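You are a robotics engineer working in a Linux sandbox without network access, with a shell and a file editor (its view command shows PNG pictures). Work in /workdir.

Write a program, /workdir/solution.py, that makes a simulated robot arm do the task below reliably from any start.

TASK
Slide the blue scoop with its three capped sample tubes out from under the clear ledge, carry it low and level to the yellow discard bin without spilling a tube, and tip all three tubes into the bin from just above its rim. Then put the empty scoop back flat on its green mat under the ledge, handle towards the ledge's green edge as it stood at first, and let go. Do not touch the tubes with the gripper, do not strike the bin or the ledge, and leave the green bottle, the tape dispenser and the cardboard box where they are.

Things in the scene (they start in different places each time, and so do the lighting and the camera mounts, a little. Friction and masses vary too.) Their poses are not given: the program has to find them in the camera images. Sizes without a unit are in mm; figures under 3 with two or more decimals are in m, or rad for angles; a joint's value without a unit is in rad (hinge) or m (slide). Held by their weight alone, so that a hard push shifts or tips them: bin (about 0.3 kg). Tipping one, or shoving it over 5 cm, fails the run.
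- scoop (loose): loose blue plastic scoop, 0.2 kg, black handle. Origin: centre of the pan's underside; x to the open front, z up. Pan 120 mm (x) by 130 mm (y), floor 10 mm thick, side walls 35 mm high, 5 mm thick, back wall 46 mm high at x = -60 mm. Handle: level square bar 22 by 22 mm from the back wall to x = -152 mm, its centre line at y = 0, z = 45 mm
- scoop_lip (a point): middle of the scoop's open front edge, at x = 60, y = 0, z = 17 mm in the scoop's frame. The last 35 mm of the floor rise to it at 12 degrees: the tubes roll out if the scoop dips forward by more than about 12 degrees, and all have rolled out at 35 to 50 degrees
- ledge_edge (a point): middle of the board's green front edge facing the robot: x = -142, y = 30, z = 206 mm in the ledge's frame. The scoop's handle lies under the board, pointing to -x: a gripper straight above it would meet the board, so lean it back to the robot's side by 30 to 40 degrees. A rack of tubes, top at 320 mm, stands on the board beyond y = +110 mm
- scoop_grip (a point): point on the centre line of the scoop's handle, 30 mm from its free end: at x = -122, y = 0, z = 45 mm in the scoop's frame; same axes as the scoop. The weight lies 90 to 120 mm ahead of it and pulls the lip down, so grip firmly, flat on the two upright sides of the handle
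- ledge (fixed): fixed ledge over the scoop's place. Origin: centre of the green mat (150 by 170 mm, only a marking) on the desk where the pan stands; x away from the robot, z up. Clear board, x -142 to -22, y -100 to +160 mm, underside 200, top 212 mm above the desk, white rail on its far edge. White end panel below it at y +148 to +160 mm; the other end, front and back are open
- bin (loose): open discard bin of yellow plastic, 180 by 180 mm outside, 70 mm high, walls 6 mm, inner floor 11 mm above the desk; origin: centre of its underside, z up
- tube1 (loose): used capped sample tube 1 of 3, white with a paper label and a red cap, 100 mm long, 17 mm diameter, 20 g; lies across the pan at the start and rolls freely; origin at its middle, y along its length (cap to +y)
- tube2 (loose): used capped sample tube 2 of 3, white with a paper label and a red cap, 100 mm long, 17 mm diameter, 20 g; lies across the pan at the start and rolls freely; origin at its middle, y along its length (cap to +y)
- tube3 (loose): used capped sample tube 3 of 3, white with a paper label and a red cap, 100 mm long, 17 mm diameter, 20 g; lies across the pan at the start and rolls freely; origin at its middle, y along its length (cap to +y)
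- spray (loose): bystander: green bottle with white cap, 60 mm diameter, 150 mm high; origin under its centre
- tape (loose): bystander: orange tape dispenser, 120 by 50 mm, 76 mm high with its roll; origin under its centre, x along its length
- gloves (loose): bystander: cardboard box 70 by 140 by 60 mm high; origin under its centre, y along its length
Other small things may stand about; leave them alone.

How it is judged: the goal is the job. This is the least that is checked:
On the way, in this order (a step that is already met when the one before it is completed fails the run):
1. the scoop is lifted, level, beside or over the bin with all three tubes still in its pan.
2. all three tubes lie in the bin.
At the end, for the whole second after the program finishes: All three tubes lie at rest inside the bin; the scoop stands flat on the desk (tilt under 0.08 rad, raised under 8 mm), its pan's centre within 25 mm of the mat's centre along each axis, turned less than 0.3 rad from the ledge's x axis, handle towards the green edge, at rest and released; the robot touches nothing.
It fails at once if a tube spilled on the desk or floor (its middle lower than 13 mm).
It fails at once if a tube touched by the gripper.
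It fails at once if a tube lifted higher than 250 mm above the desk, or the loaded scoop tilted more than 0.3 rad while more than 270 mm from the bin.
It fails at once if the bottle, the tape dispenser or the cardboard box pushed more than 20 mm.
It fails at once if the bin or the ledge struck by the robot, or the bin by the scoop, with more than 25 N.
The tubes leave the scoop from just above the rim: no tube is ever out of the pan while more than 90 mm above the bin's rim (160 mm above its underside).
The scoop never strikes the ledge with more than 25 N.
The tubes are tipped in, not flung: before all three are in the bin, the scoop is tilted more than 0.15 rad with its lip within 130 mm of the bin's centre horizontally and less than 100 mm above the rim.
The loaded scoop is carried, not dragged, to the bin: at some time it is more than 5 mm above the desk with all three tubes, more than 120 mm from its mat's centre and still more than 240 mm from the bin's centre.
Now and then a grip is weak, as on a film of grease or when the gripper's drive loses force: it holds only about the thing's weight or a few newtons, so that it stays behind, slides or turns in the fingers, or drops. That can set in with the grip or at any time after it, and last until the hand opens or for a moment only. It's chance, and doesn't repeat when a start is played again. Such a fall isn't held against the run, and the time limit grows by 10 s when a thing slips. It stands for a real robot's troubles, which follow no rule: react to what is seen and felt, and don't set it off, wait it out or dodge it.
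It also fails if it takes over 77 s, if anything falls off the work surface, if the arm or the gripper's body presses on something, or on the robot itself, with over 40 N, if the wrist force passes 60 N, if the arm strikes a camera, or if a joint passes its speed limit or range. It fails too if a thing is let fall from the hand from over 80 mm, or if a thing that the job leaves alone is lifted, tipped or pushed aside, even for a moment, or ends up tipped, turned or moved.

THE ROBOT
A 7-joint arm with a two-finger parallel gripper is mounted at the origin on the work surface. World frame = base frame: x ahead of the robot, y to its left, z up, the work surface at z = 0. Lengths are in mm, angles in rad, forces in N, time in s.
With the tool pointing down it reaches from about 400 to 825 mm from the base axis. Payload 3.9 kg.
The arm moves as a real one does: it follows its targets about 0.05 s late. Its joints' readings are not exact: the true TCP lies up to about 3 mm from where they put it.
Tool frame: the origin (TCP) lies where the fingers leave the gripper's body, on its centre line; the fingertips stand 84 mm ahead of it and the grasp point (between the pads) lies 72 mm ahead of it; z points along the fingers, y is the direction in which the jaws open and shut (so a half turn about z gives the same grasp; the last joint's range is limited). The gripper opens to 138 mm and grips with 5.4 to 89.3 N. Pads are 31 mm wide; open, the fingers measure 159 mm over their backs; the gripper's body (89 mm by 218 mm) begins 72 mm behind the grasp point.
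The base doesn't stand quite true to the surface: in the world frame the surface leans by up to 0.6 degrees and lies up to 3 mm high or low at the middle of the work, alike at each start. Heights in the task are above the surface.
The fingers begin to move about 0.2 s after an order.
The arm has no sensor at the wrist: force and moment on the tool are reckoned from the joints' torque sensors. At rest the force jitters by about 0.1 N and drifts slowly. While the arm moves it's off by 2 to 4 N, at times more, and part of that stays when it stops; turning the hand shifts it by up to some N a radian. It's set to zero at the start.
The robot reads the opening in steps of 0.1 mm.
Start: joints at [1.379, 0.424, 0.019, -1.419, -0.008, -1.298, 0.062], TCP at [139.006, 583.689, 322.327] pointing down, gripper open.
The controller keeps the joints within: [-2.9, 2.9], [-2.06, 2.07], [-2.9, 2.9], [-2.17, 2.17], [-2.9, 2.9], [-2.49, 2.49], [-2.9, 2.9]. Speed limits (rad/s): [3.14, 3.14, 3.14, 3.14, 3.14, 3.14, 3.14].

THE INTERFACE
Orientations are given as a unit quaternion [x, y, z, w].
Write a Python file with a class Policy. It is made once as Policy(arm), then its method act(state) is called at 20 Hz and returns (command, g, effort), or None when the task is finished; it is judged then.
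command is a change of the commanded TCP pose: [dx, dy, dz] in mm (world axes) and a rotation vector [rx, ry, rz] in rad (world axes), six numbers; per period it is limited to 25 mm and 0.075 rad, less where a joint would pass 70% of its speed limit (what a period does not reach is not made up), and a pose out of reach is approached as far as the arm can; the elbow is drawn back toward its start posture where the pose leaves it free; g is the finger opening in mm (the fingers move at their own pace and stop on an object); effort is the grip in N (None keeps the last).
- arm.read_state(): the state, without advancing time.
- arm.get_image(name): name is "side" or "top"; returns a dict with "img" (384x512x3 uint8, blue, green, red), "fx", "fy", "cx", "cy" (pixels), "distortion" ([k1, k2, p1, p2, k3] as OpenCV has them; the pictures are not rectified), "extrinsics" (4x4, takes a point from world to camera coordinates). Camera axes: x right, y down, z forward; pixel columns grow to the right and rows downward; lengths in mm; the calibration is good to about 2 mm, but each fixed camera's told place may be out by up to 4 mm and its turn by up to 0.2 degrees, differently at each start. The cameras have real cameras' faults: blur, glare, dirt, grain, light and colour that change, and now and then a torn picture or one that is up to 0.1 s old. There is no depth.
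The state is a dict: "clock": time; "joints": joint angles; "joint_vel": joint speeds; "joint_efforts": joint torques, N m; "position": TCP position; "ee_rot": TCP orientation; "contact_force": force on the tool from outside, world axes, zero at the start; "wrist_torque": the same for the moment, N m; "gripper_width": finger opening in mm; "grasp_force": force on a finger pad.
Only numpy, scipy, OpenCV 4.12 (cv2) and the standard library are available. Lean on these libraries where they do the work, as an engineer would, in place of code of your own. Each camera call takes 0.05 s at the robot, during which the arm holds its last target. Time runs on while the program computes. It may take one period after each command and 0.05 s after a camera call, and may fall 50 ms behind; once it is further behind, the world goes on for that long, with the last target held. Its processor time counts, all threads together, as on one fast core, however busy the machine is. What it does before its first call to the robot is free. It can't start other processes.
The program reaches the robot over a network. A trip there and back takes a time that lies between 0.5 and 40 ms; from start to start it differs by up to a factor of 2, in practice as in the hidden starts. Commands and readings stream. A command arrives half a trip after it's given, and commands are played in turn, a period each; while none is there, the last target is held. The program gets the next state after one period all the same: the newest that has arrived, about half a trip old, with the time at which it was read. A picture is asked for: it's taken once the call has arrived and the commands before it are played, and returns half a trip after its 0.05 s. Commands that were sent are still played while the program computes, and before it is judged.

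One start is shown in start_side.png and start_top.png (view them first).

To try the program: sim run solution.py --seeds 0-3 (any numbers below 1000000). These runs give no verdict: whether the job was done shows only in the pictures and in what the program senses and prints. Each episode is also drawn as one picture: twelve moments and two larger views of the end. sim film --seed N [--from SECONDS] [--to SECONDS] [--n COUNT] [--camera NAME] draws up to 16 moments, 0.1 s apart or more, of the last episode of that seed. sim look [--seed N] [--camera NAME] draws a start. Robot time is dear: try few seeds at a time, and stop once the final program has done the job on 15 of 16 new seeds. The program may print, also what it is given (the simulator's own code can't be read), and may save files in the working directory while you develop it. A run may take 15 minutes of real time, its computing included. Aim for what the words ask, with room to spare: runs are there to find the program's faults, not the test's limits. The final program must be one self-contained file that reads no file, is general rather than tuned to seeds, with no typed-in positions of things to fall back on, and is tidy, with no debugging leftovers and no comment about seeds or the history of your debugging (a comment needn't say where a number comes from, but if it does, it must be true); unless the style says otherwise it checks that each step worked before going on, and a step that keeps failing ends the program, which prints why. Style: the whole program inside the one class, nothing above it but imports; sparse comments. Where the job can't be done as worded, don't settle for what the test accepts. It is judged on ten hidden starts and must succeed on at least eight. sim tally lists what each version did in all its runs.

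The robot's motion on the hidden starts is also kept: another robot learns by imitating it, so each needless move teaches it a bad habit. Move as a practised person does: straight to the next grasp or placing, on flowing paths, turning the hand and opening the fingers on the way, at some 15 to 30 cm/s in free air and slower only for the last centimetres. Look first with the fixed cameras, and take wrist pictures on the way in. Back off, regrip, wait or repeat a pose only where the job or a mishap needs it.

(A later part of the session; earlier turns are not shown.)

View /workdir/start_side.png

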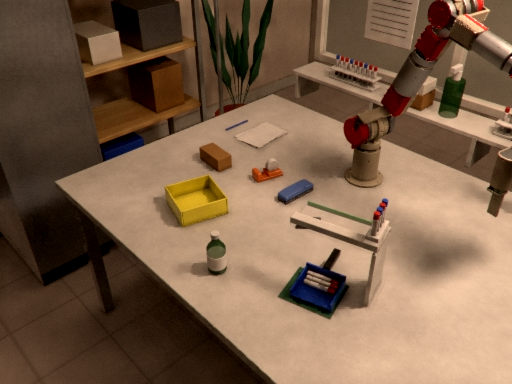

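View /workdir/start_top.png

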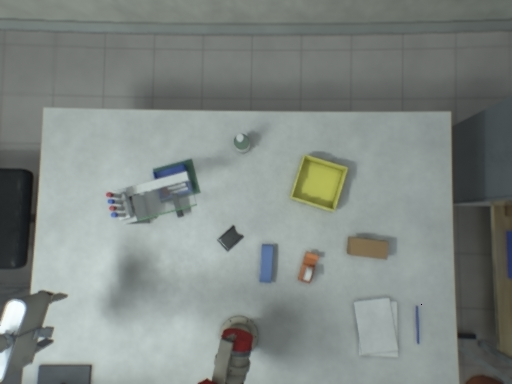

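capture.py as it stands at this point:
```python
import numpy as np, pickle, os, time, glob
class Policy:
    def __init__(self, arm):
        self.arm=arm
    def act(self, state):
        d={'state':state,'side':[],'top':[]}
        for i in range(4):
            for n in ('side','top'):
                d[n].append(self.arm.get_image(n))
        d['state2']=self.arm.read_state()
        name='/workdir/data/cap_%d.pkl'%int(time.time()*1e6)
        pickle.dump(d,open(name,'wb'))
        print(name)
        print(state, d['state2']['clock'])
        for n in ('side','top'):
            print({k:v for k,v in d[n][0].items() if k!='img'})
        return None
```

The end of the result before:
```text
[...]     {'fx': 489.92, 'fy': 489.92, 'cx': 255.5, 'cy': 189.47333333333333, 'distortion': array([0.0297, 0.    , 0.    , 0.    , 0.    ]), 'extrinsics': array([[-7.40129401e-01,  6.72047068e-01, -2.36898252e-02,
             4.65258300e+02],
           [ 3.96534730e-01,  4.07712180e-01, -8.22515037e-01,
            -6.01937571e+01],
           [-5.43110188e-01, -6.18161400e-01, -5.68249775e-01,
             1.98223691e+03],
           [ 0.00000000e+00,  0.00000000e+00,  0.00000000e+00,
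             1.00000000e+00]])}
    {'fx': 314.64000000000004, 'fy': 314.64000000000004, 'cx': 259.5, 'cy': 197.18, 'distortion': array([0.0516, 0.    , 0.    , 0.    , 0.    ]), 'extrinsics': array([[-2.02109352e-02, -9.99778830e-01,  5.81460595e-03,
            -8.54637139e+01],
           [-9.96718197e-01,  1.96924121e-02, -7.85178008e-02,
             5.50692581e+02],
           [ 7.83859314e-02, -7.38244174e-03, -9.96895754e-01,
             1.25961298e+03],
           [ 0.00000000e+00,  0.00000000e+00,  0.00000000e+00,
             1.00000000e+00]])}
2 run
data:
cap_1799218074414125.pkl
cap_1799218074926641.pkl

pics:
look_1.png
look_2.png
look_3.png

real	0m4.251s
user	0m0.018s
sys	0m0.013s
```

```bash
cd /workdir; sim run capture.py --seeds 2-13 | grep -E "seed|cap_"; i=0; for f in $(ls data/cap_*.pkl | sort); do mv $f data/s$i.pkl; i=$((i+1)); done; ls data
cat > mont.py <<'E'
import pickle,cv2,numpy as np
for cam in ('side','top'):
    ims=[pickle.load(open(f'data/s{i}.pkl','rb'))[cam][0]['img'] for i in range(12)]
    cv2.imwrite(f'pics/m_{cam}.png',np.vstack([np.hstack(ims[r*3:r*3+3]) for r in range(4)]))
E
python3 mont.py
```

View /workdir/pics/m_side.png

View /workdir/pics/m_top.png

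```text
seed 2: ran (1.88 s)
    /workdir/data/cap_1799218088022536.pkl
seed 3: ran (1.87 s)
    /workdir/data/cap_1799218089008639.pkl
seed 4: ran (1.81 s)
    /workdir/data/cap_1799218088606029.pkl
seed 5: ran (1.88 s)
    /workdir/data/cap_1799218088636448.pkl
seed 6: ran (1.83 s)
    /workdir/data/cap_1799218092848514.pkl
seed 7: ran (1.82 s)
    /workdir/data/cap_1799218093663847.pkl
seed 8: ran (1.8 s)
    /workdir/data/cap_1799218094359846.pkl
seed 9: ran (1.87 s)
    /workdir/data/cap_1799218094513736.pkl
seed 10: ran (1.8 s)
    /workdir/data/cap_1799218098228088.pkl
seed 11: ran (1.8 s)
    /workdir/data/cap_1799218099416345.pkl
seed 12: ran (1.82 s)
    /workdir/data/cap_1799218099642012.pkl
seed 13: ran (1.8 s)
    /workdir/data/cap_1799218099802779.pkl
s0.pkl
s1.pkl
s10.pkl
s11.pkl
s12.pkl
s13.pkl
s2.pkl
s3.pkl
s4.pkl
s5.pkl
s6.pkl
s7.pkl
s8.pkl
s9.pkl
```

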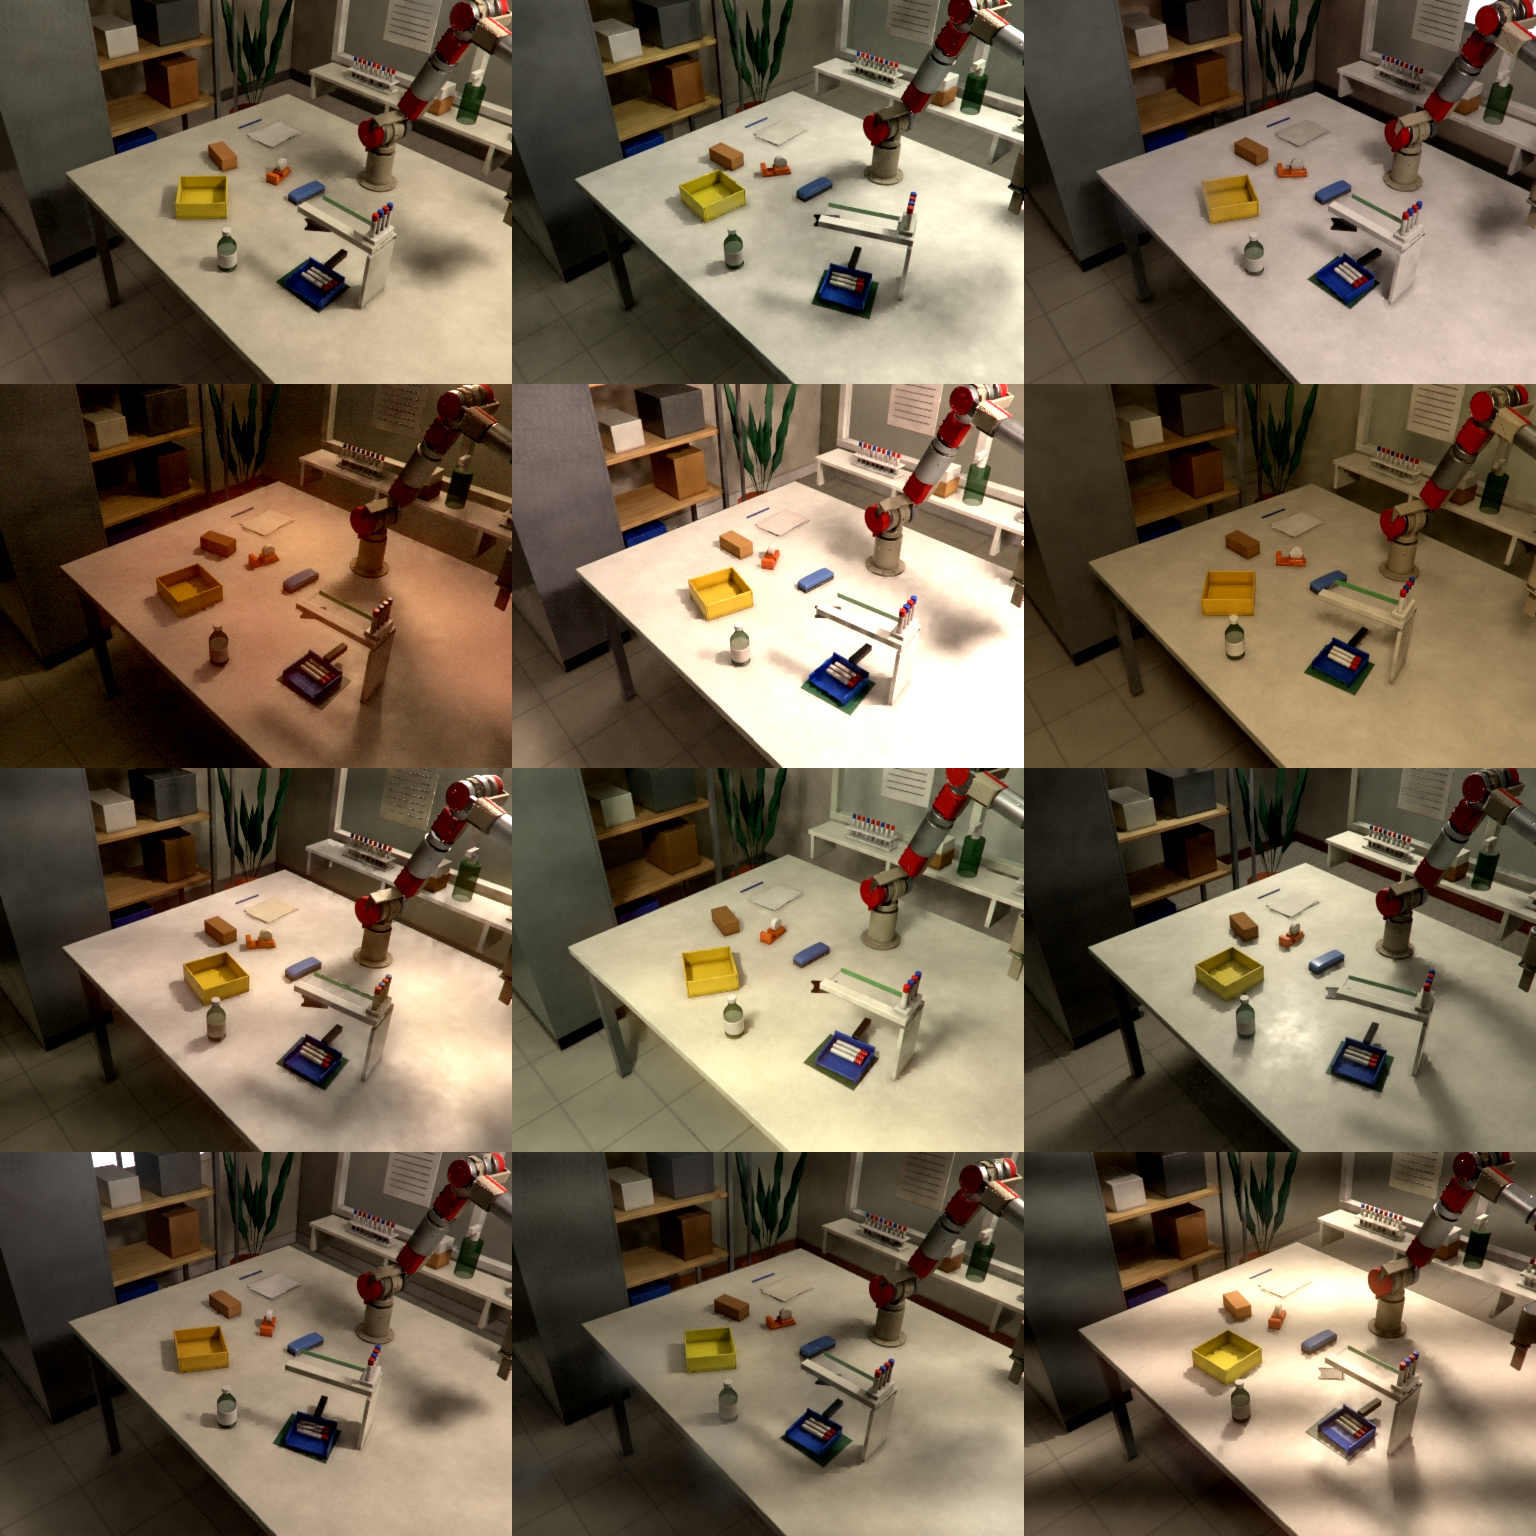

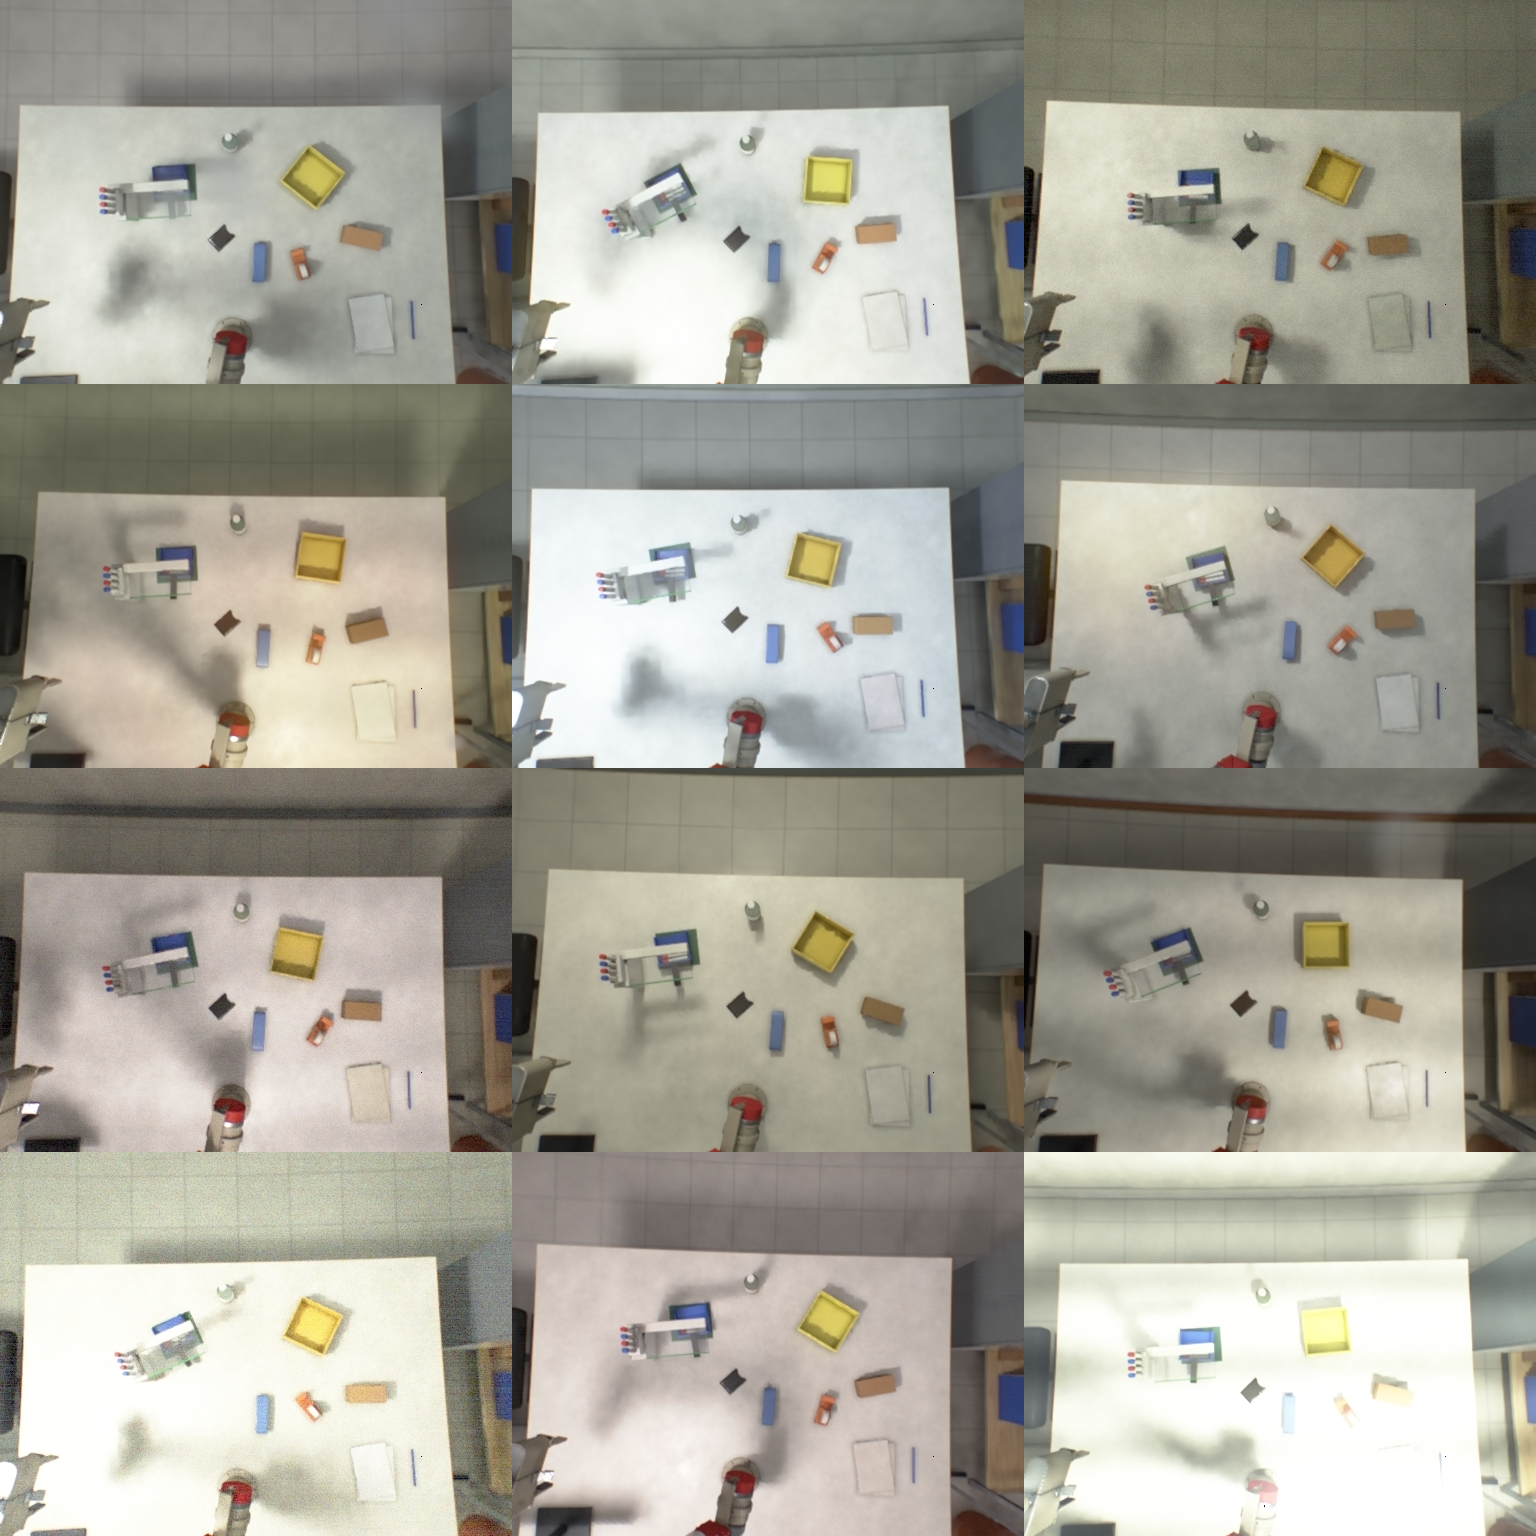

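```bash
cd /workdir; mv data/s3.pkl data/t; mv data/s5.pkl data/s3.pkl; mv data/s4.pkl data/s5.pkl; mv data/t data/s4.pkl
cat > util.py <<'E'
import pickle,cv2,numpy as np
def load(i): return pickle.load(open(f'/workdir/data/s{i}.pkl','rb'))
def proj(c,P):
    P=np.asarray(P,float); E=c['extrinsics']; q=P@E[:3,:3].T+E[:3,3]
    x=q[...,0]/q[...,2]; y=q[...,1]/q[...,2]; r=x*x+y*y; k=1+c['distortion'][0]*r
    return np.stack([c['fx']*x*k+c['cx'],c['fy']*y*k+c['cy']],-1)
def avg(d,cam): return np.mean([c['img'].astype(np.float32) for c in d[cam]],0)
def ortho(c,img,z,x0,x1,y0,y1,res):
    X,Y=np.meshgrid(np.arange(x1,x0,-res),np.arange(y1,y0,-res),indexing='ij')
    uv=proj(c,np.stack([X,Y,np.full_like(X,z)],-1)).astype(np.float32)
    return cv2.remap(img,uv[...,0],uv[...,1],cv2.INTER_CUBIC)
E
cat > z.py <<'E'
from util import *
rows=[]
for i in (0,1,4):
    d=load(i); r=[]
    for cam,h in (('side',75),('top',60)):
        c=d[cam][0]; u,v=proj(c,[520,250,80 if cam=='side' else 100]).astype(int)
        im=avg(d,cam)[v-h:v+h,u-h:u+h]
        r.append(cv2.resize(im,(700,700),interpolation=cv2.INTER_CUBIC))
    rows.append(np.hstack(r))
cv2.imwrite('pics/z.png',np.vstack(rows))
d=load(0)
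o=ortho(d['top'][0],avg(d,'top'),0,-100,900,-800,800,1.25)
for x in range(-100,900,100): cv2.line(o,(0,int((900-x)/1.25)),(1280,int((900-x)/1.25)),(0,0,255)); cv2.putText(o,str(x),(0,int((900-x)/1.25)),0,.5,(0,0,0))
for y in range(-800,800,100): cv2.line(o,(int((800-y)/1.25),0),(int((800-y)/1.25),800),(0,0,255)); cv2.putText(o,str(y),(int((800-y)/1.25),20),0,.5,(0,0,0))
cv2.imwrite('pics/o.png',o)
for cam in ('side','top'):
    E=d[cam][0]['extrinsics']; print(-E[:3,:3].T@E[:3,3])
E
python3 z.py
```

View /workdir/pics/z.png

View /workdir/pics/o.png

```text
[1445.2715047   922.57559494 1073.83821977]
[ 463.43707095  -96.96183586 1276.84730669]
[ WARN:0@0.118] global loadsave.cpp:1063 imwrite_ Unsupported depth image for selected encoder is fallbacked to CV_8U.
```

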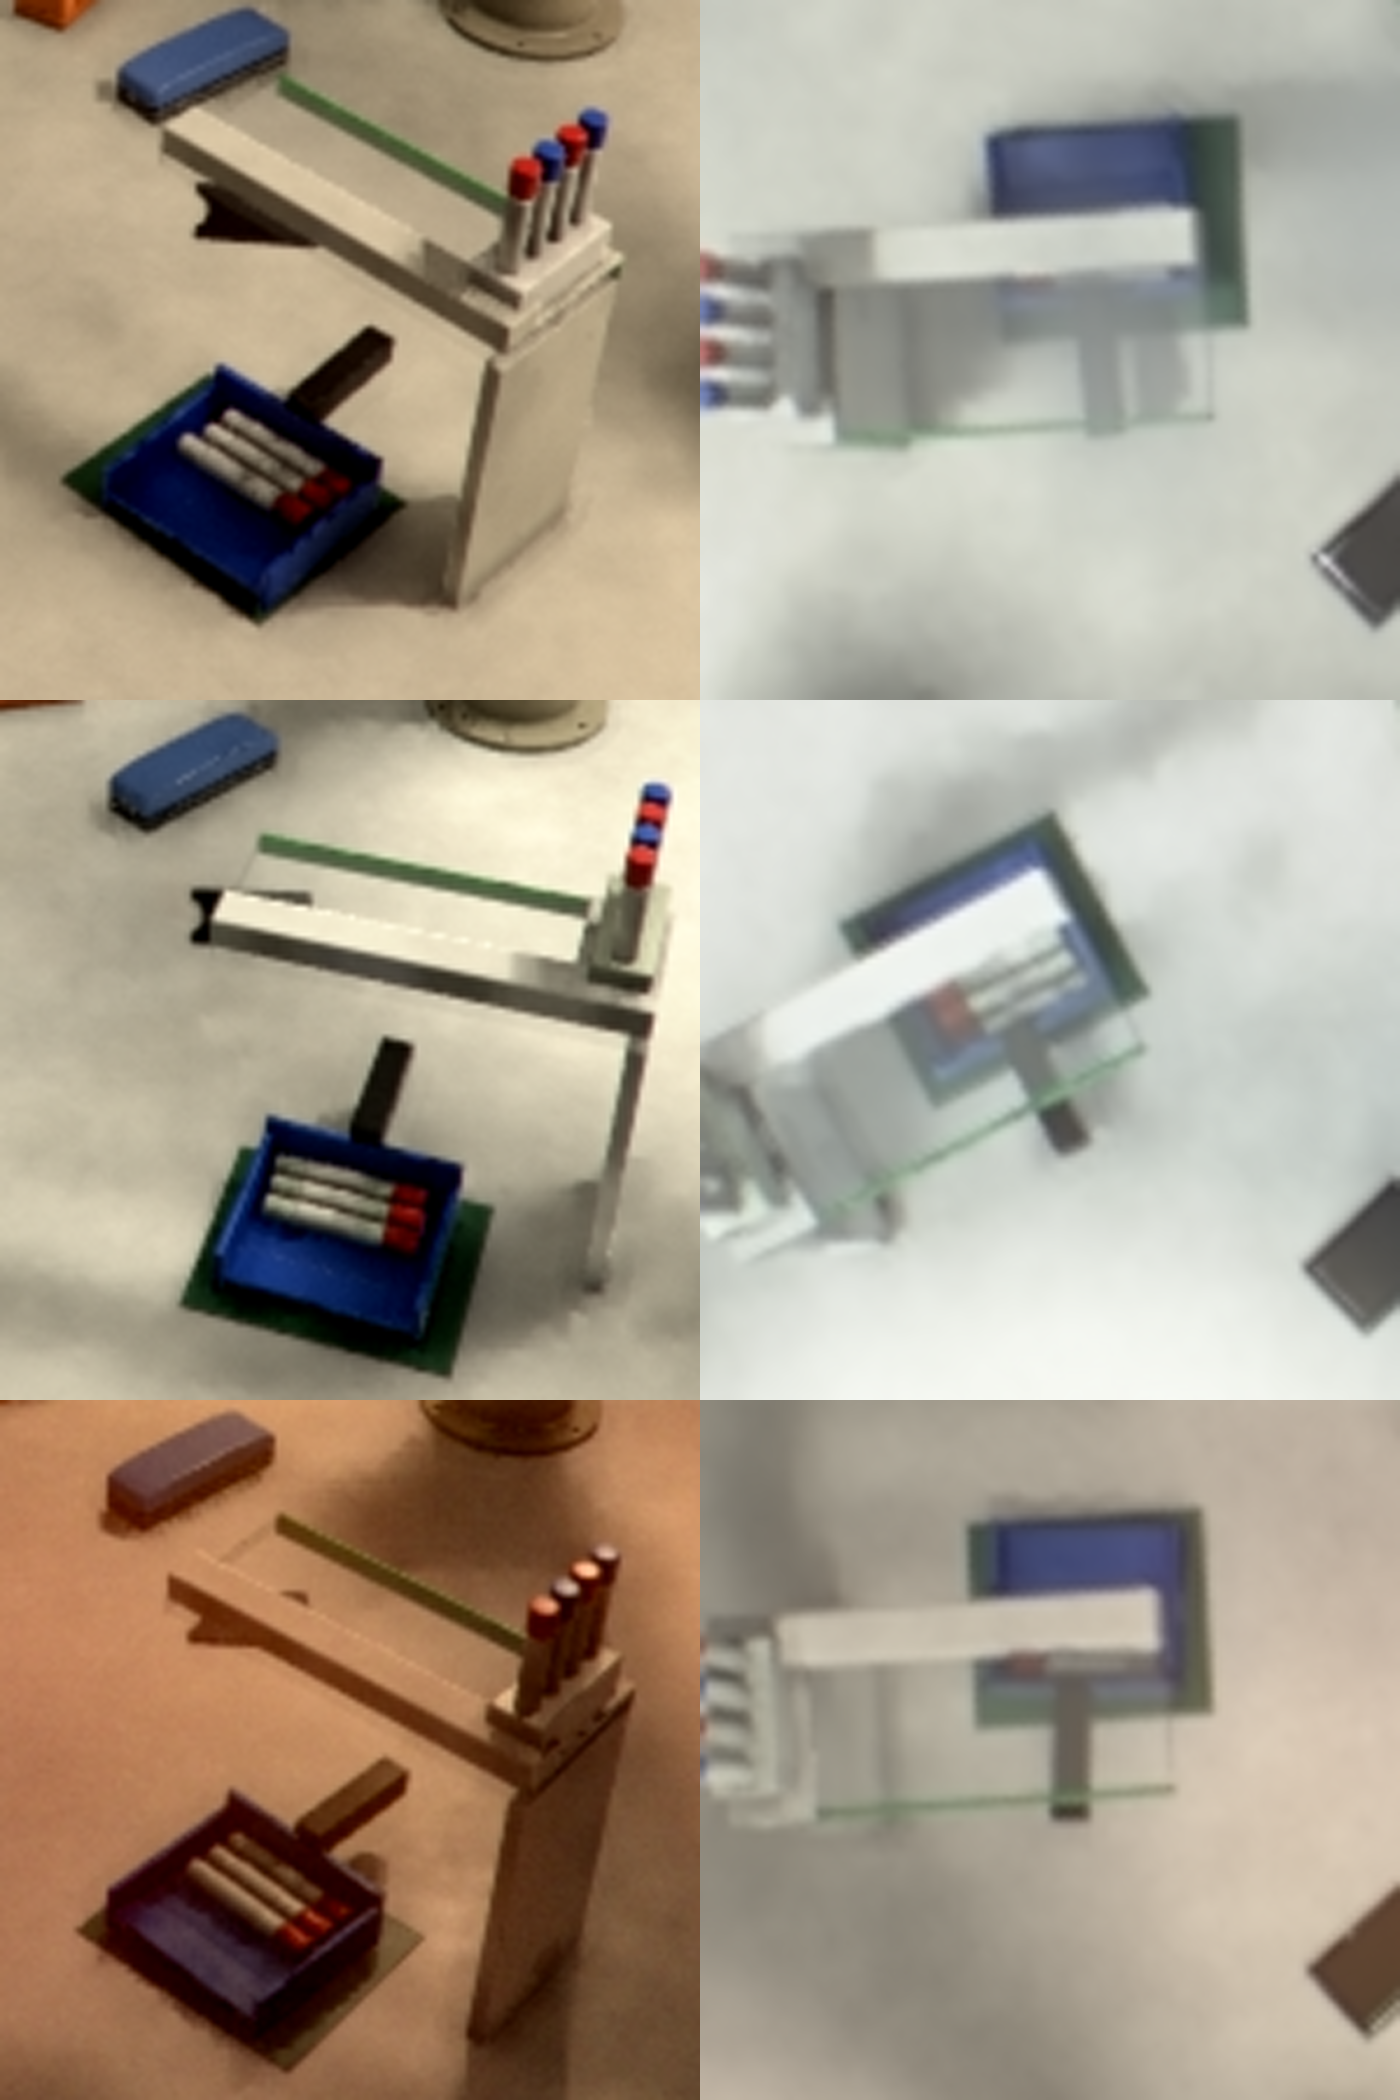

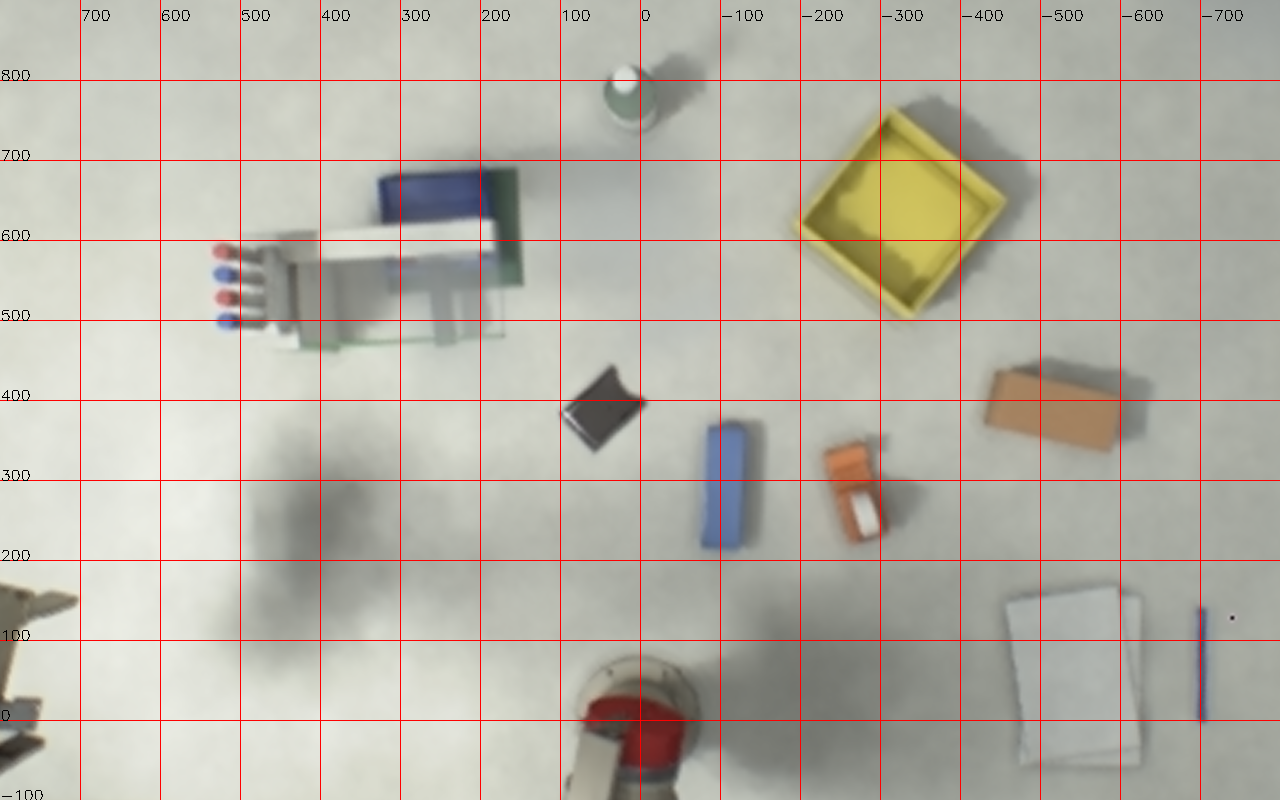

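```bash
cd /workdir; cat > probe.py <<'E'
import numpy as np, pickle
from scipy.spatial.transform import Rotation as R, Slerp
class Policy:
    def __init__(self, arm):
        self.arm=arm; self.log=[]; self.pics=[]; self.gen=None
    def tool(self,yaw,lean,roll=0):
        return R.from_euler('ZYX',[yaw,-lean,np.pi+roll])
    def move(self,p,r,T,g=138):
        p0,r0=self.p.copy(),self.r; n=int(T*20); sl=Slerp([0,1],R.concatenate([r0,r]))
        for i in range(1,n+1):
            t=i/n; s=t**3*(10-15*t+6*t*t); pp=p0+s*(np.array(p)-p0); rr=sl(min(s,1))
            c=np.r_[pp-self.p,(rr*self.r.inv()).as_rotvec()]; self.p,self.r=pp,rr
            yield c,g,60
        for i in range(8): yield np.zeros(6),g,60
    def pic(self):
        self.pics.append((self.s,self.arm.get_image('side'),self.arm.get_image('top')))
    def run(self):
        yield from self.move([380,300,300],self.tool(.4,.3),2,60)
        self.pic()
        yield from self.move([520,0,200],self.tool(0,.62),2,60)
        self.pic()
        yield from self.move([520,0,110],self.tool(0,.62),1,0)
        self.pic()
        yield from self.move([480,-200,200],self.tool(-.9,.4,.3),2,138)
        yield from self.move([520,-250,330],self.tool(-.2,-.3,-.2),2,60)
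        self.pic()
    def act(self, s):
        self.s=s
        if self.gen is None:
            self.p=s['position'].copy(); self.r=R.from_quat(s['ee_rot']); self.gen=self.run()
        c=next(self.gen,None)
        self.log.append((s,self.p.copy(),self.r.as_quat(),c))
        if c is None: pickle.dump((self.log,self.pics),open('/workdir/data/probe.pkl','wb'))
        return c
E
sim run probe.py --seeds 0
cat > fk.py <<'E'
import pickle,numpy as np
from scipy.spatial.transform import Rotation as R
from scipy.optimize import least_squares
np.set_printoptions(precision=2,suppress=True,linewidth=200)
log,pics=pickle.load(open('data/probe.pkl','rb'))
for s,p,q,c in log[::4]:
    print('%.2f'%s['clock'],s['position'],s['position']-p,(R.from_quat(s['ee_rot'])*R.from_quat(q).inv()).as_rotvec()*57.3,s['joints'],s['contact_force'],s['wrist_torque'],'%.1f %.1f'%(s['gripper_width'],s['grasp_force']))
E
python3 fk.py
```

```text
seed 0: stopped at 3.38 s: the force at the wrist passed 60 N (3.38 s)
  peaks (forces smoothed over 0.04 s; joint_speed as a share of its limit): {'wrist_N': 63.93, 'joint_speed': 0.44}
seed 0 drawn, picture: /workdir/pics/film_15_0.png
1 run
Traceback (most recent call last):
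  File "/workdir/fk.py", line 5, in <module>
    log,pics=pickle.load(open('data/probe.pkl','rb'))
                         ~~~~^^^^^^^^^^^^^^^^^^^^^^^
FileNotFoundError: [Errno 2] No such file or directory: 'data/probe.pkl'
```

View /workdir/pics/film_15_0.png

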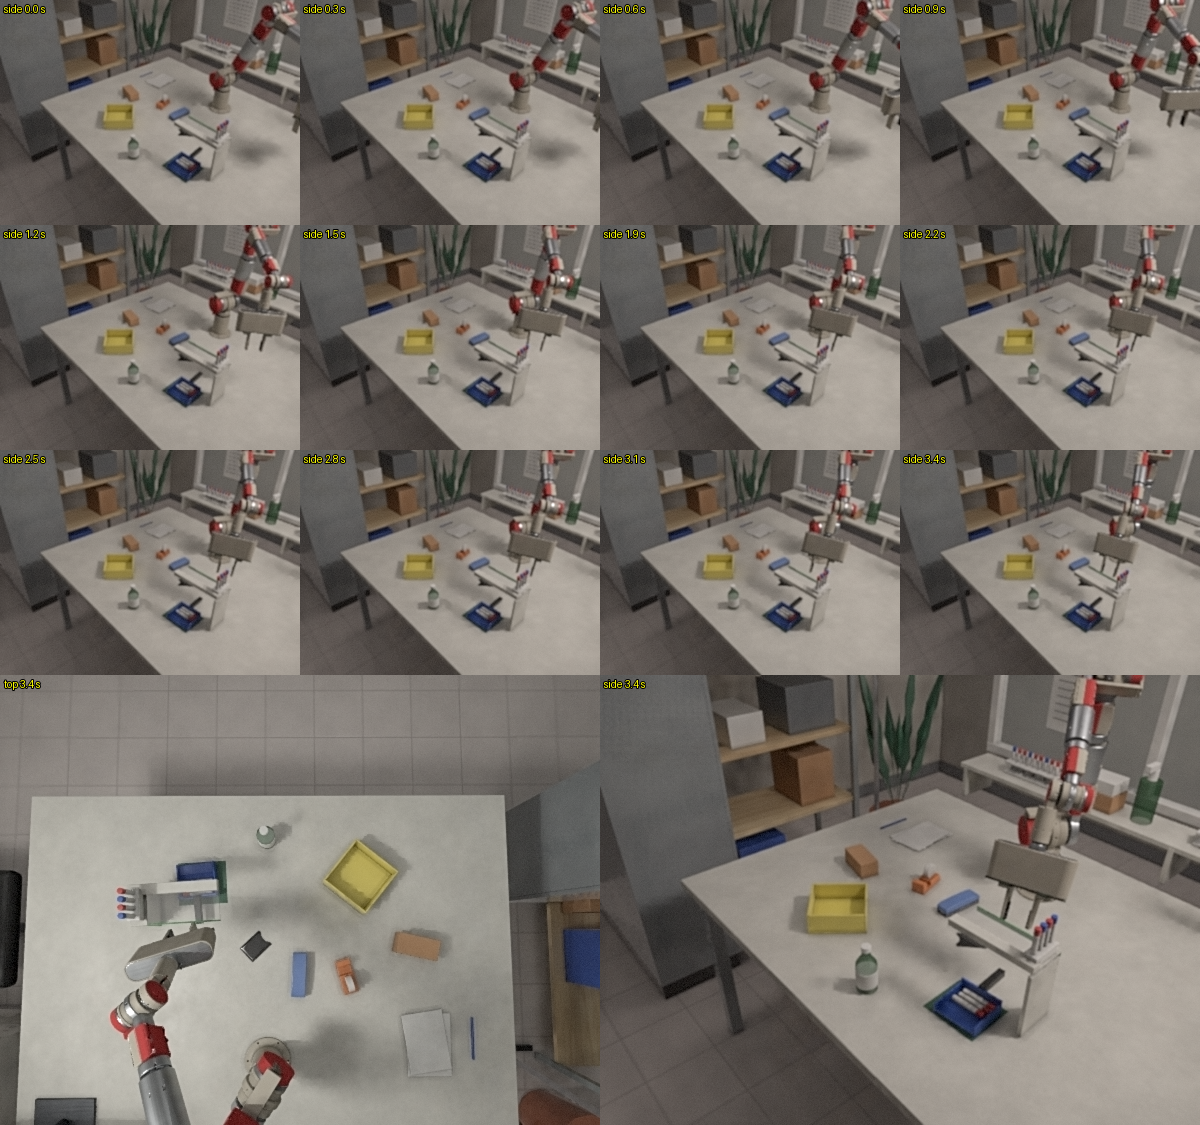

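```bash
cd /workdir; python3 - <<'E'
s=open('probe.py').read()
a=s.index("    def run(self):"); b=s.index("    def act(")
s=s[:a]+'''    def run(self):
        yield from self.move([400,300,450],self.tool(.9,.1,.2),1.5,60)
        yield from self.move([520,-30,420],self.tool(0,.3),1.5,60)
        yield from self.move([540,-30,120],self.tool(0,.66),2,60)
        self.pic()
        yield from self.move([440,-30,140],self.tool(0,.66),1,0)
        self.pic()
        yield from self.move([480,-200,260],self.tool(-.9,.4,.3),1.5,138)
        yield from self.move([520,-250,330],self.tool(-.2,-.3,-.2),1.5,60)
        self.pic()
'''+s[b:]
s=s.replace("if c is None: pickle","if c is None or len(self.log)%40==0: pickle")
open('probe.py','w').write(s)
E
sim run probe.py --seeds 0; python3 fk.py
```

```text
seed 0: ran (13.1 s)
  peaks (forces smoothed over 0.04 s; joint_speed as a share of its limit): {'wrist_N': 4.49, 'joint_speed': 0.73}
seed 0 drawn, picture: /workdir/pics/film_16_0.png
1 run
0.00 [134.87 586.37 315.85] [-0.09  0.1  -0.05] [-0.   -0.    0.01] [ 1.38  0.43  0.03 -1.42 -0.   -1.29  0.06] [0. 0. 0.] [-0. -0. -0.] 137.6 0.0
0.19 [135.18 586.3  316.62] [-9.1 10.1 -4. ] [-0.28 -0.29  0.91] [ 1.38  0.43  0.02 -1.42 -0.   -1.29  0.06] [-0.65  0.16 -1.45] [-0.02  0.11  0.03] 137.6 0.0
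0.39 [157.34 564.42 331.86] [-20.77  24.75  -5.87] [-0.58 -1.02  2.2 ] [ 1.35  0.39  0.   -1.45  0.01 -1.29  0.03] [-1.2   1.03 -0.75] [0.07 0.17 0.02] 99.2 0.0
0.59 [204.89 515.06 356.77] [-29.79  36.5   -9.58] [-0.79 -1.51  3.04] [ 1.26  0.31 -0.04 -1.5   0.06 -1.29 -0.03] [-0.27  2.64 -3.7 ] [ 0.16 -0.16 -0.06] 61.4 0.0
0.79 [267.66 444.98 389.34] [-32.52  37.17 -10.16] [-1.31 -1.53  3.17] [ 1.13  0.23 -0.1  -1.52  0.12 -1.34 -0.13] [ 0.51  1.9  -1.01] [ 0.19 -0.12 -0.1 ] 60.0 0.0
0.99 [329.93 373.02 417.03] [-26.84  26.31 -11.1 ] [-1.49 -0.95  2.23] [ 0.97  0.19 -0.17 -1.5   0.18 -1.41 -0.24] [ 3.49  1.53 -1.16] [-0.02 -0.66 -0.23] 60.0 0.0
1.19 [383.69 310.61 443.09] [-6.9   0.44 -2.14] [-1.4  -1.14 -0.22] [ 0.83  0.19 -0.22 -1.45  0.22 -1.48 -0.32] [ 4.11 -2.61  0.4 ] [-0.39 -0.62 -0.19] 60.0 0.0
1.39 [403.57 287.61 456.  ] [  3.66 -12.49   6.05] [-0.57 -0.81 -1.38] [ 0.76  0.19 -0.23 -1.41  0.25 -1.51 -0.36] [ 2.06 -0.78 -0.7 ] [-0.36 -0.43 -0.13] 60.0 0.0
1.59 [403.09 294.48 456.47] [ 3.09 -5.52  6.47] [-0.11 -0.52 -0.58] [ 0.74  0.2  -0.2  -1.4   0.25 -1.51 -0.36] [ 2.93 -0.92 -0.03] [-0.34 -0.53 -0.17] 60.0 0.0
1.79 [397.96 304.72 455.73] [-2.04  4.72  5.73] [ 0.32 -0.16  0.37] [ 0.74  0.2  -0.18 -1.4   0.26 -1.51 -0.36] [ 3.17  0.7  -1.79] [-0.28 -0.63 -0.23] 60.0 0.0
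1.99 [405.53 296.17 455.47] [ 4.51 -1.    5.73] [-0.23 -0.49 -0.17] [ 0.72  0.2  -0.17 -1.4   0.24 -1.51 -0.35] [ 4.37 -0.41 -1.72] [-0.34 -0.81 -0.29] 60.0 0.0
2.19 [407.24 294.75 455.25] [-3.17 23.37  7.85] [0.64 0.13 2.95] [ 0.71  0.19 -0.16 -1.41  0.24 -1.49 -0.34] [ 3.49  1.97 -1.45] [-0.12 -0.67 -0.28] 60.0 0.0
2.39 [420.5  251.1  451.46] [-10.89  37.43   9.31] [0.56 1.18 5.7 ] [ 0.67  0.16 -0.19 -1.46  0.21 -1.45 -0.3 ] [ 1.88  0.19 -1.21] [-0.34 -0.34 -0.11] 60.0 0.0
2.59 [446.1  180.42 445.8 ] [-13.9   45.42  10.8 ] [0.66 1.61 7.07] [ 0.61  0.12 -0.25 -1.52  0.17 -1.37 -0.24] [ 4.14 -0.47 -0.36] [-0.34 -0.58 -0.3 ] 60.0 0.0
2.79 [475.89  98.04 438.67] [-12.72  41.71  10.82] [0.54 1.51 6.52] [ 0.52  0.11 -0.32 -1.57  0.12 -1.27 -0.17] [ 4.55 -2.92  0.82] [-0.55 -0.52 -0.37] 60.0 0.0
2.99 [500.54  17.83 435.15] [-9.05 19.21 12.55] [0.31 0.58 3.38] [ 0.43  0.12 -0.38 -1.58  0.09 -1.19 -0.1 ] [ 4.85 -4.89 -0.51] [-0.76 -0.45 -0.48] 60.0 0.0
3.19 [515.36 -27.72 431.05] [-3.61 -0.55 10.8 ] [-0.05 -0.24  0.24] [ 0.37  0.14 -0.4  -1.58  0.07 -1.13 -0.06] [ 5.6  -7.75  1.05] [-1.11 -0.58 -0.7 ] 60.0 0.0
3.39 [521.93 -34.05 427.62] [ 1.93 -4.05  7.62] [-0.26 -0.54 -0.69] [ 0.34  0.14 -0.38 -1.58  0.06 -1.12 -0.04] [ 4.08 -7.86  2.16] [-1.08 -0.42 -0.66] 60.0 0.0
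3.59 [523.93 -23.69 425.07] [3.93 6.31 5.07] [-0.19 -0.34  0.37] [ 0.33  0.14 -0.36 -1.59  0.06 -1.11 -0.04] [ 4.39 -3.55  1.18] [-0.64 -0.36 -0.44] 60.0 0.0
3.79 [523.62 -31.89 423.43] [ 3.62 -1.89  3.47] [-0.39 -0.12 -0.5 ] [ 0.3   0.14 -0.34 -1.59  0.05 -1.11 -0.03] [ 4.72 -5.76  0.1 ] [-0.89 -0.4  -0.56] 60.0 0.0
3.99 [523.48 -32.7  423.76] [ 3.16 -2.7   8.57] [-0.33 -0.05 -0.59] [ 0.29  0.14 -0.32 -1.59  0.05 -1.11 -0.03] [ 3.43 -5.99  1.73] [-0.91 -0.28 -0.56] 60.0 0.0
4.19 [523.85 -31.98 414.27] [ 2.28 -1.98 17.95] [-0.31  0.42 -0.49] [ 0.28  0.13 -0.3  -1.63  0.04 -1.07 -0.03] [ 4.1  -5.22  2.23] [-0.76 -0.42 -0.56] 60.0 0.0
4.39 [525.52 -31.68 388.16] [ 1.56 -1.68 27.46] [-0.31  1.02 -0.47] [ 0.27  0.13 -0.29 -1.7   0.04 -0.96 -0.02] [ 3.81 -6.55  0.7 ] [-1.02 -0.2  -0.65] 60.0 0.0
4.59 [527.74 -32.65 349.34] [ 0.51 -2.65 37.78] [-0.35  1.13 -0.48] [ 0.26  0.14 -0.28 -1.81  0.05 -0.79 -0.03] [ 4.35 -6.77  3.49] [-0.9  -0.43 -0.73] 60.0 0.0
4.79 [531.34 -32.15 296.56] [ 0.41 -2.15 40.6 ] [-0.28  1.33 -0.43] [ 0.25  0.17 -0.27 -1.93  0.08 -0.57 -0.06] [ 3.31 -6.16  2.1 ] [-0.81 -0.13 -0.71] 60.0 0.0
4.99 [535.33 -31.53 240.69] [ 0.84 -1.53 38.13] [-0.22  1.24 -0.37] [ 0.21  0.23 -0.24 -2.05  0.15 -0.34 -0.13] [ 3.62 -6.47  2.8 ] [-0.77 -0.17 -0.81] 60.0 0.0
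5.19 [538.97 -30.66 190.88] [ 1.6  -0.66 31.4 ] [-0.19  0.84 -0.27] [ 0.12  0.29 -0.13 -2.14  0.26 -0.12 -0.25] [ 2.71 -8.23  5.32] [-0.84 -0.29 -1.  ] 60.0 0.0
5.39 [540.88 -30.99 160.33] [ 1.69 -0.99 28.18] [-0.11  0.67 -0.25] [-0.    0.33 -0.01 -2.17  0.6  -0.01 -0.61] [ 4.32 -5.68  3.79] [-0.55 -0.31 -0.83] 60.0 0.0
5.59 [542.32 -31.92 151.9 ] [ 2.4  -1.92 30.77] [-0.16  0.52 -0.26] [-0.14  0.34  0.11 -2.17  1.    0.02 -1.05] [ 2.97 -7.14  3.92] [-0.73 -0.15 -0.99] 60.0 0.0
5.79 [544.32 -33.62 148.9 ] [ 4.32 -3.62 28.9 ] [-0.26  0.41 -0.52] [-0.21  0.34  0.18 -2.17  1.2   0.03 -1.26] [ 4.38 -6.83  3.64] [-0.69 -0.22 -0.97] 60.0 0.0
5.99 [543.36 -32.4  146.51] [ 3.36 -2.4  26.51] [-0.14  0.68 -0.46] [-0.22  0.34  0.19 -2.17  1.21  0.03 -1.28] [ 4.74 -6.66  3.38] [-0.71 -0.3  -1.01] 60.0 0.0
6.19 [543.16 -32.1  145.18] [ 3.28 -2.1  25.16] [-0.09  0.81 -0.47] [-0.22  0.35  0.19 -2.17  1.21  0.03 -1.28] [ 5.12 -6.49  2.94] [-0.7  -0.28 -0.98] 60.0 0.0
6.53 [541.44 -30.52 144.11] [11.79 -0.52 22.04] [-0.06  1.06 -0.33] [-0.21  0.35  0.18 -2.17  1.26  0.03 -1.33] [ 5.99 -6.8   3.42] [-0.76 -0.39 -1.03] 60.0 0.0
6.72 [524.13 -29.79 145.63] [24.81  0.21 17.49] [-0.    1.72 -0.43] [-0.07  0.34 -0.03 -2.17  1.53 -0.06 -1.6 ] [ 5.29 -4.47 -0.25] [-0.51 -0.1  -0.79] 21.8 0.0
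6.92 [499.75 -29.61 151.52] [36.23  0.39 16.22] [-0.16  1.67 -0.32] [ 0.28  0.38 -0.47 -2.17  1.63 -0.22 -1.65] [ 5.94 -4.71  4.57] [-0.46 -0.44 -0.75] 0.4 0.0
7.12 [479.47 -29.96 147.92] [36.81  0.04  8.45] [ 0.37  2.55 -0.43] [ 0.61  0.55 -0.91 -2.17  1.71 -0.47 -1.63] [ 3.71 -5.37  4.12] [-0.5  -0.28 -0.76] 0.4 0.0
7.33 [470.72 -26.48 140.34] [30.72  3.52  0.34] [ 1.01  3.65 -0.18] [ 0.77  0.88 -1.29 -2.17  1.8  -0.89 -1.57] [ 4.32 -6.23  7.38] [-0.79 -0.45 -1.  ] 0.4 0.0
7.53 [470.48 -30.18 141.11] [30.48 -0.18  1.11] [ 0.76  3.49 -0.7 ] [ 0.78  0.94 -1.35 -2.17  1.82 -0.96 -1.56] [ 6.18 -6.1   1.81] [-0.72 -0.38 -0.96] 0.4 0.0
7.72 [471.06 -34.55 143.43] [31.04 -4.49  3.39] [ 0.8   3.12 -1.2 ] [ 0.77  0.94 -1.35 -2.17  1.82 -0.96 -1.56] [ 6.63 -4.84  1.45] [-0.59 -0.34 -0.83] 0.4 0.0
8.06 [471.29 -37.56 145.97] [29.87 -1.53  1.71] [ 0.48  2.56 -0.34] [ 0.77  0.94 -1.35 -2.17  1.82 -0.97 -1.56] [ 7.79 -4.8   2.31] [-0.55 -0.55 -0.88] 0.4 0.0
8.26 [471.43 -43.81 153.42] [24.91 13.91 -6.15] [-0.15  2.35  2.58] [ 0.76  0.93 -1.37 -2.15  1.78 -0.97 -1.48] [ 4.32 -6.59  2.45] [-0.78 -0.19 -0.94] 38.8 0.0
8.46 [478.41 -71.58 173.63] [ 23.35  22.42 -11.55] [-0.58  1.9   4.93] [ 0.71  0.91 -1.4  -2.09  1.68 -0.99 -1.29] [ 4.71 -7.09  2.36] [-0.85 -0.27 -1.02] 92.9 0.0
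8.66 [ 488.28 -111.68  201.73] [ 23.34  24.32 -13.09] [-0.35  1.55  5.54] [ 0.63  0.91 -1.44 -2.    1.56 -1.04 -1.03] [ 2.8  -9.11  2.55] [-1.1  -0.06 -1.14] 135.4 0.0
8.86 [ 497.68 -154.02  230.29] [ 24.21  18.26 -10.15] [0.53 1.44 4.34] [ 0.54  0.89 -1.45 -1.89  1.44 -1.09 -0.78] [ 4.26 -9.    2.58] [-1.13 -0.32 -1.19] 137.6 0.0
9.06 [ 501.87 -192.69  255.21] [23.29  1.28 -0.53] [1.36 1.31 1.06] [ 0.46  0.85 -1.43 -1.81  1.34 -1.1  -0.57] [  1.43 -13.9    1.58] [-1.72  0.27 -1.49] 137.6 0.0
9.26 [ 504.55 -204.78  264.41] [24.56 -4.84  4.45] [ 2.86  1.7  -0.84] [ 0.42  0.81 -1.39 -1.77  1.26 -1.09 -0.46] [  1.98 -12.22   3.19] [-1.56 -0.08 -1.39] 137.6 0.0
9.46 [ 507.73 -205.46  265.39] [27.73 -5.46  5.39] [ 2.92  1.79 -0.97] [ 0.42  0.76 -1.33 -1.76  1.21 -1.04 -0.42] [  1.87 -12.26   1.97] [-1.61  0.03 -1.44] 137.6 0.0
9.66 [ 510.28 -204.45  265.65] [30.28 -4.45  5.65] [ 2.75  1.74 -0.67] [ 0.42  0.72 -1.27 -1.76  1.16 -0.98 -0.39] [  1.68 -13.39   1.66] [-1.75  0.08 -1.55] 137.6 0.0
9.86 [ 512.04 -204.35  266.55] [31.69 -3.92  5.95] [ 2.64  1.24 -0.82] [ 0.41  0.68 -1.22 -1.76  1.1  -0.94 -0.36] [  2.29 -13.6    2.13] [-1.77 -0.04 -1.59] 137.6 0.0
10.06 [ 512.12 -205.96  267.72] [28.65 -1.63  1.65] [ 2.72 -0.87 -2.71] [ 0.39  0.65 -1.17 -1.74  1.02 -0.93 -0.32] [  2.25 -13.03   1.97] [-1.72 -0.06 -1.44] 124.7 0.0
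10.26 [ 517.82 -209.98  277.73] [27.36  3.1  -0.58] [ 2.78 -3.5  -4.69] [ 0.34  0.64 -1.12 -1.65  0.88 -1.01 -0.27] [  3.45 -12.63  -0.36] [-1.86 -0.2  -1.26] 72.3 0.0
10.46 [ 528.88 -217.25  294.84] [28.88  7.75 -0.16] [ 2.7  -5.35 -6.14] [ 0.26  0.67 -1.04 -1.5   0.69 -1.19 -0.25] [ 4.78 -9.1  -1.85] [-1.51 -0.49 -0.68] 60.1 0.0
10.66 [ 538.8  -229.98  312.  ] [29.26  6.94  0.31] [ 1.93 -4.89 -6.31] [ 0.17  0.71 -0.93 -1.32  0.51 -1.39 -0.28] [  6.31 -10.24  -1.24] [-1.81 -1.09 -0.44] 60.0 0.0
10.86 [ 546.7  -246.87  326.4 ] [30.16 -1.2   2.47] [ 0.78 -3.16 -5.35] [ 0.09  0.76 -0.84 -1.17  0.35 -1.55 -0.33] [ 3.79 -8.91 -1.5 ] [-1.37 -0.98  0.01] 60.0 0.0
11.06 [ 552.59 -252.32  334.97] [32.93 -2.75  5.57] [ 0.28 -0.52 -3.29] [ 0.05  0.78 -0.76 -1.08  0.24 -1.65 -0.37] [ 5.19 -7.83 -3.88] [-1.34 -1.38  0.16] 60.0 0.0
11.26 [ 553.56 -254.36  335.07] [33.56 -4.36  5.07] [ 0.04  1.69 -2.03] [ 0.03  0.79 -0.7  -1.06  0.17 -1.68 -0.37] [ 2.73 -8.7  -5.05] [-1.45 -1.12  0.31] 60.0 0.0
11.46 [ 554.72 -254.38  334.83] [34.72 -4.38  4.83] [-0.16  2.18 -1.84] [ 0.01  0.77 -0.65 -1.06  0.14 -1.68 -0.35] [ 3.1  -8.49 -5.65] [-1.42 -1.2   0.32] 60.0 0.0
11.66 [ 553.48 -254.54  336.24] [33.48 -4.54  6.24] [-0.16  2.26 -1.88] [-0.    0.76 -0.61 -1.07  0.11 -1.68 -0.33] [ 3.24 -7.85 -5.1 ] [-1.31 -1.23  0.28] 60.0 0.0
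```

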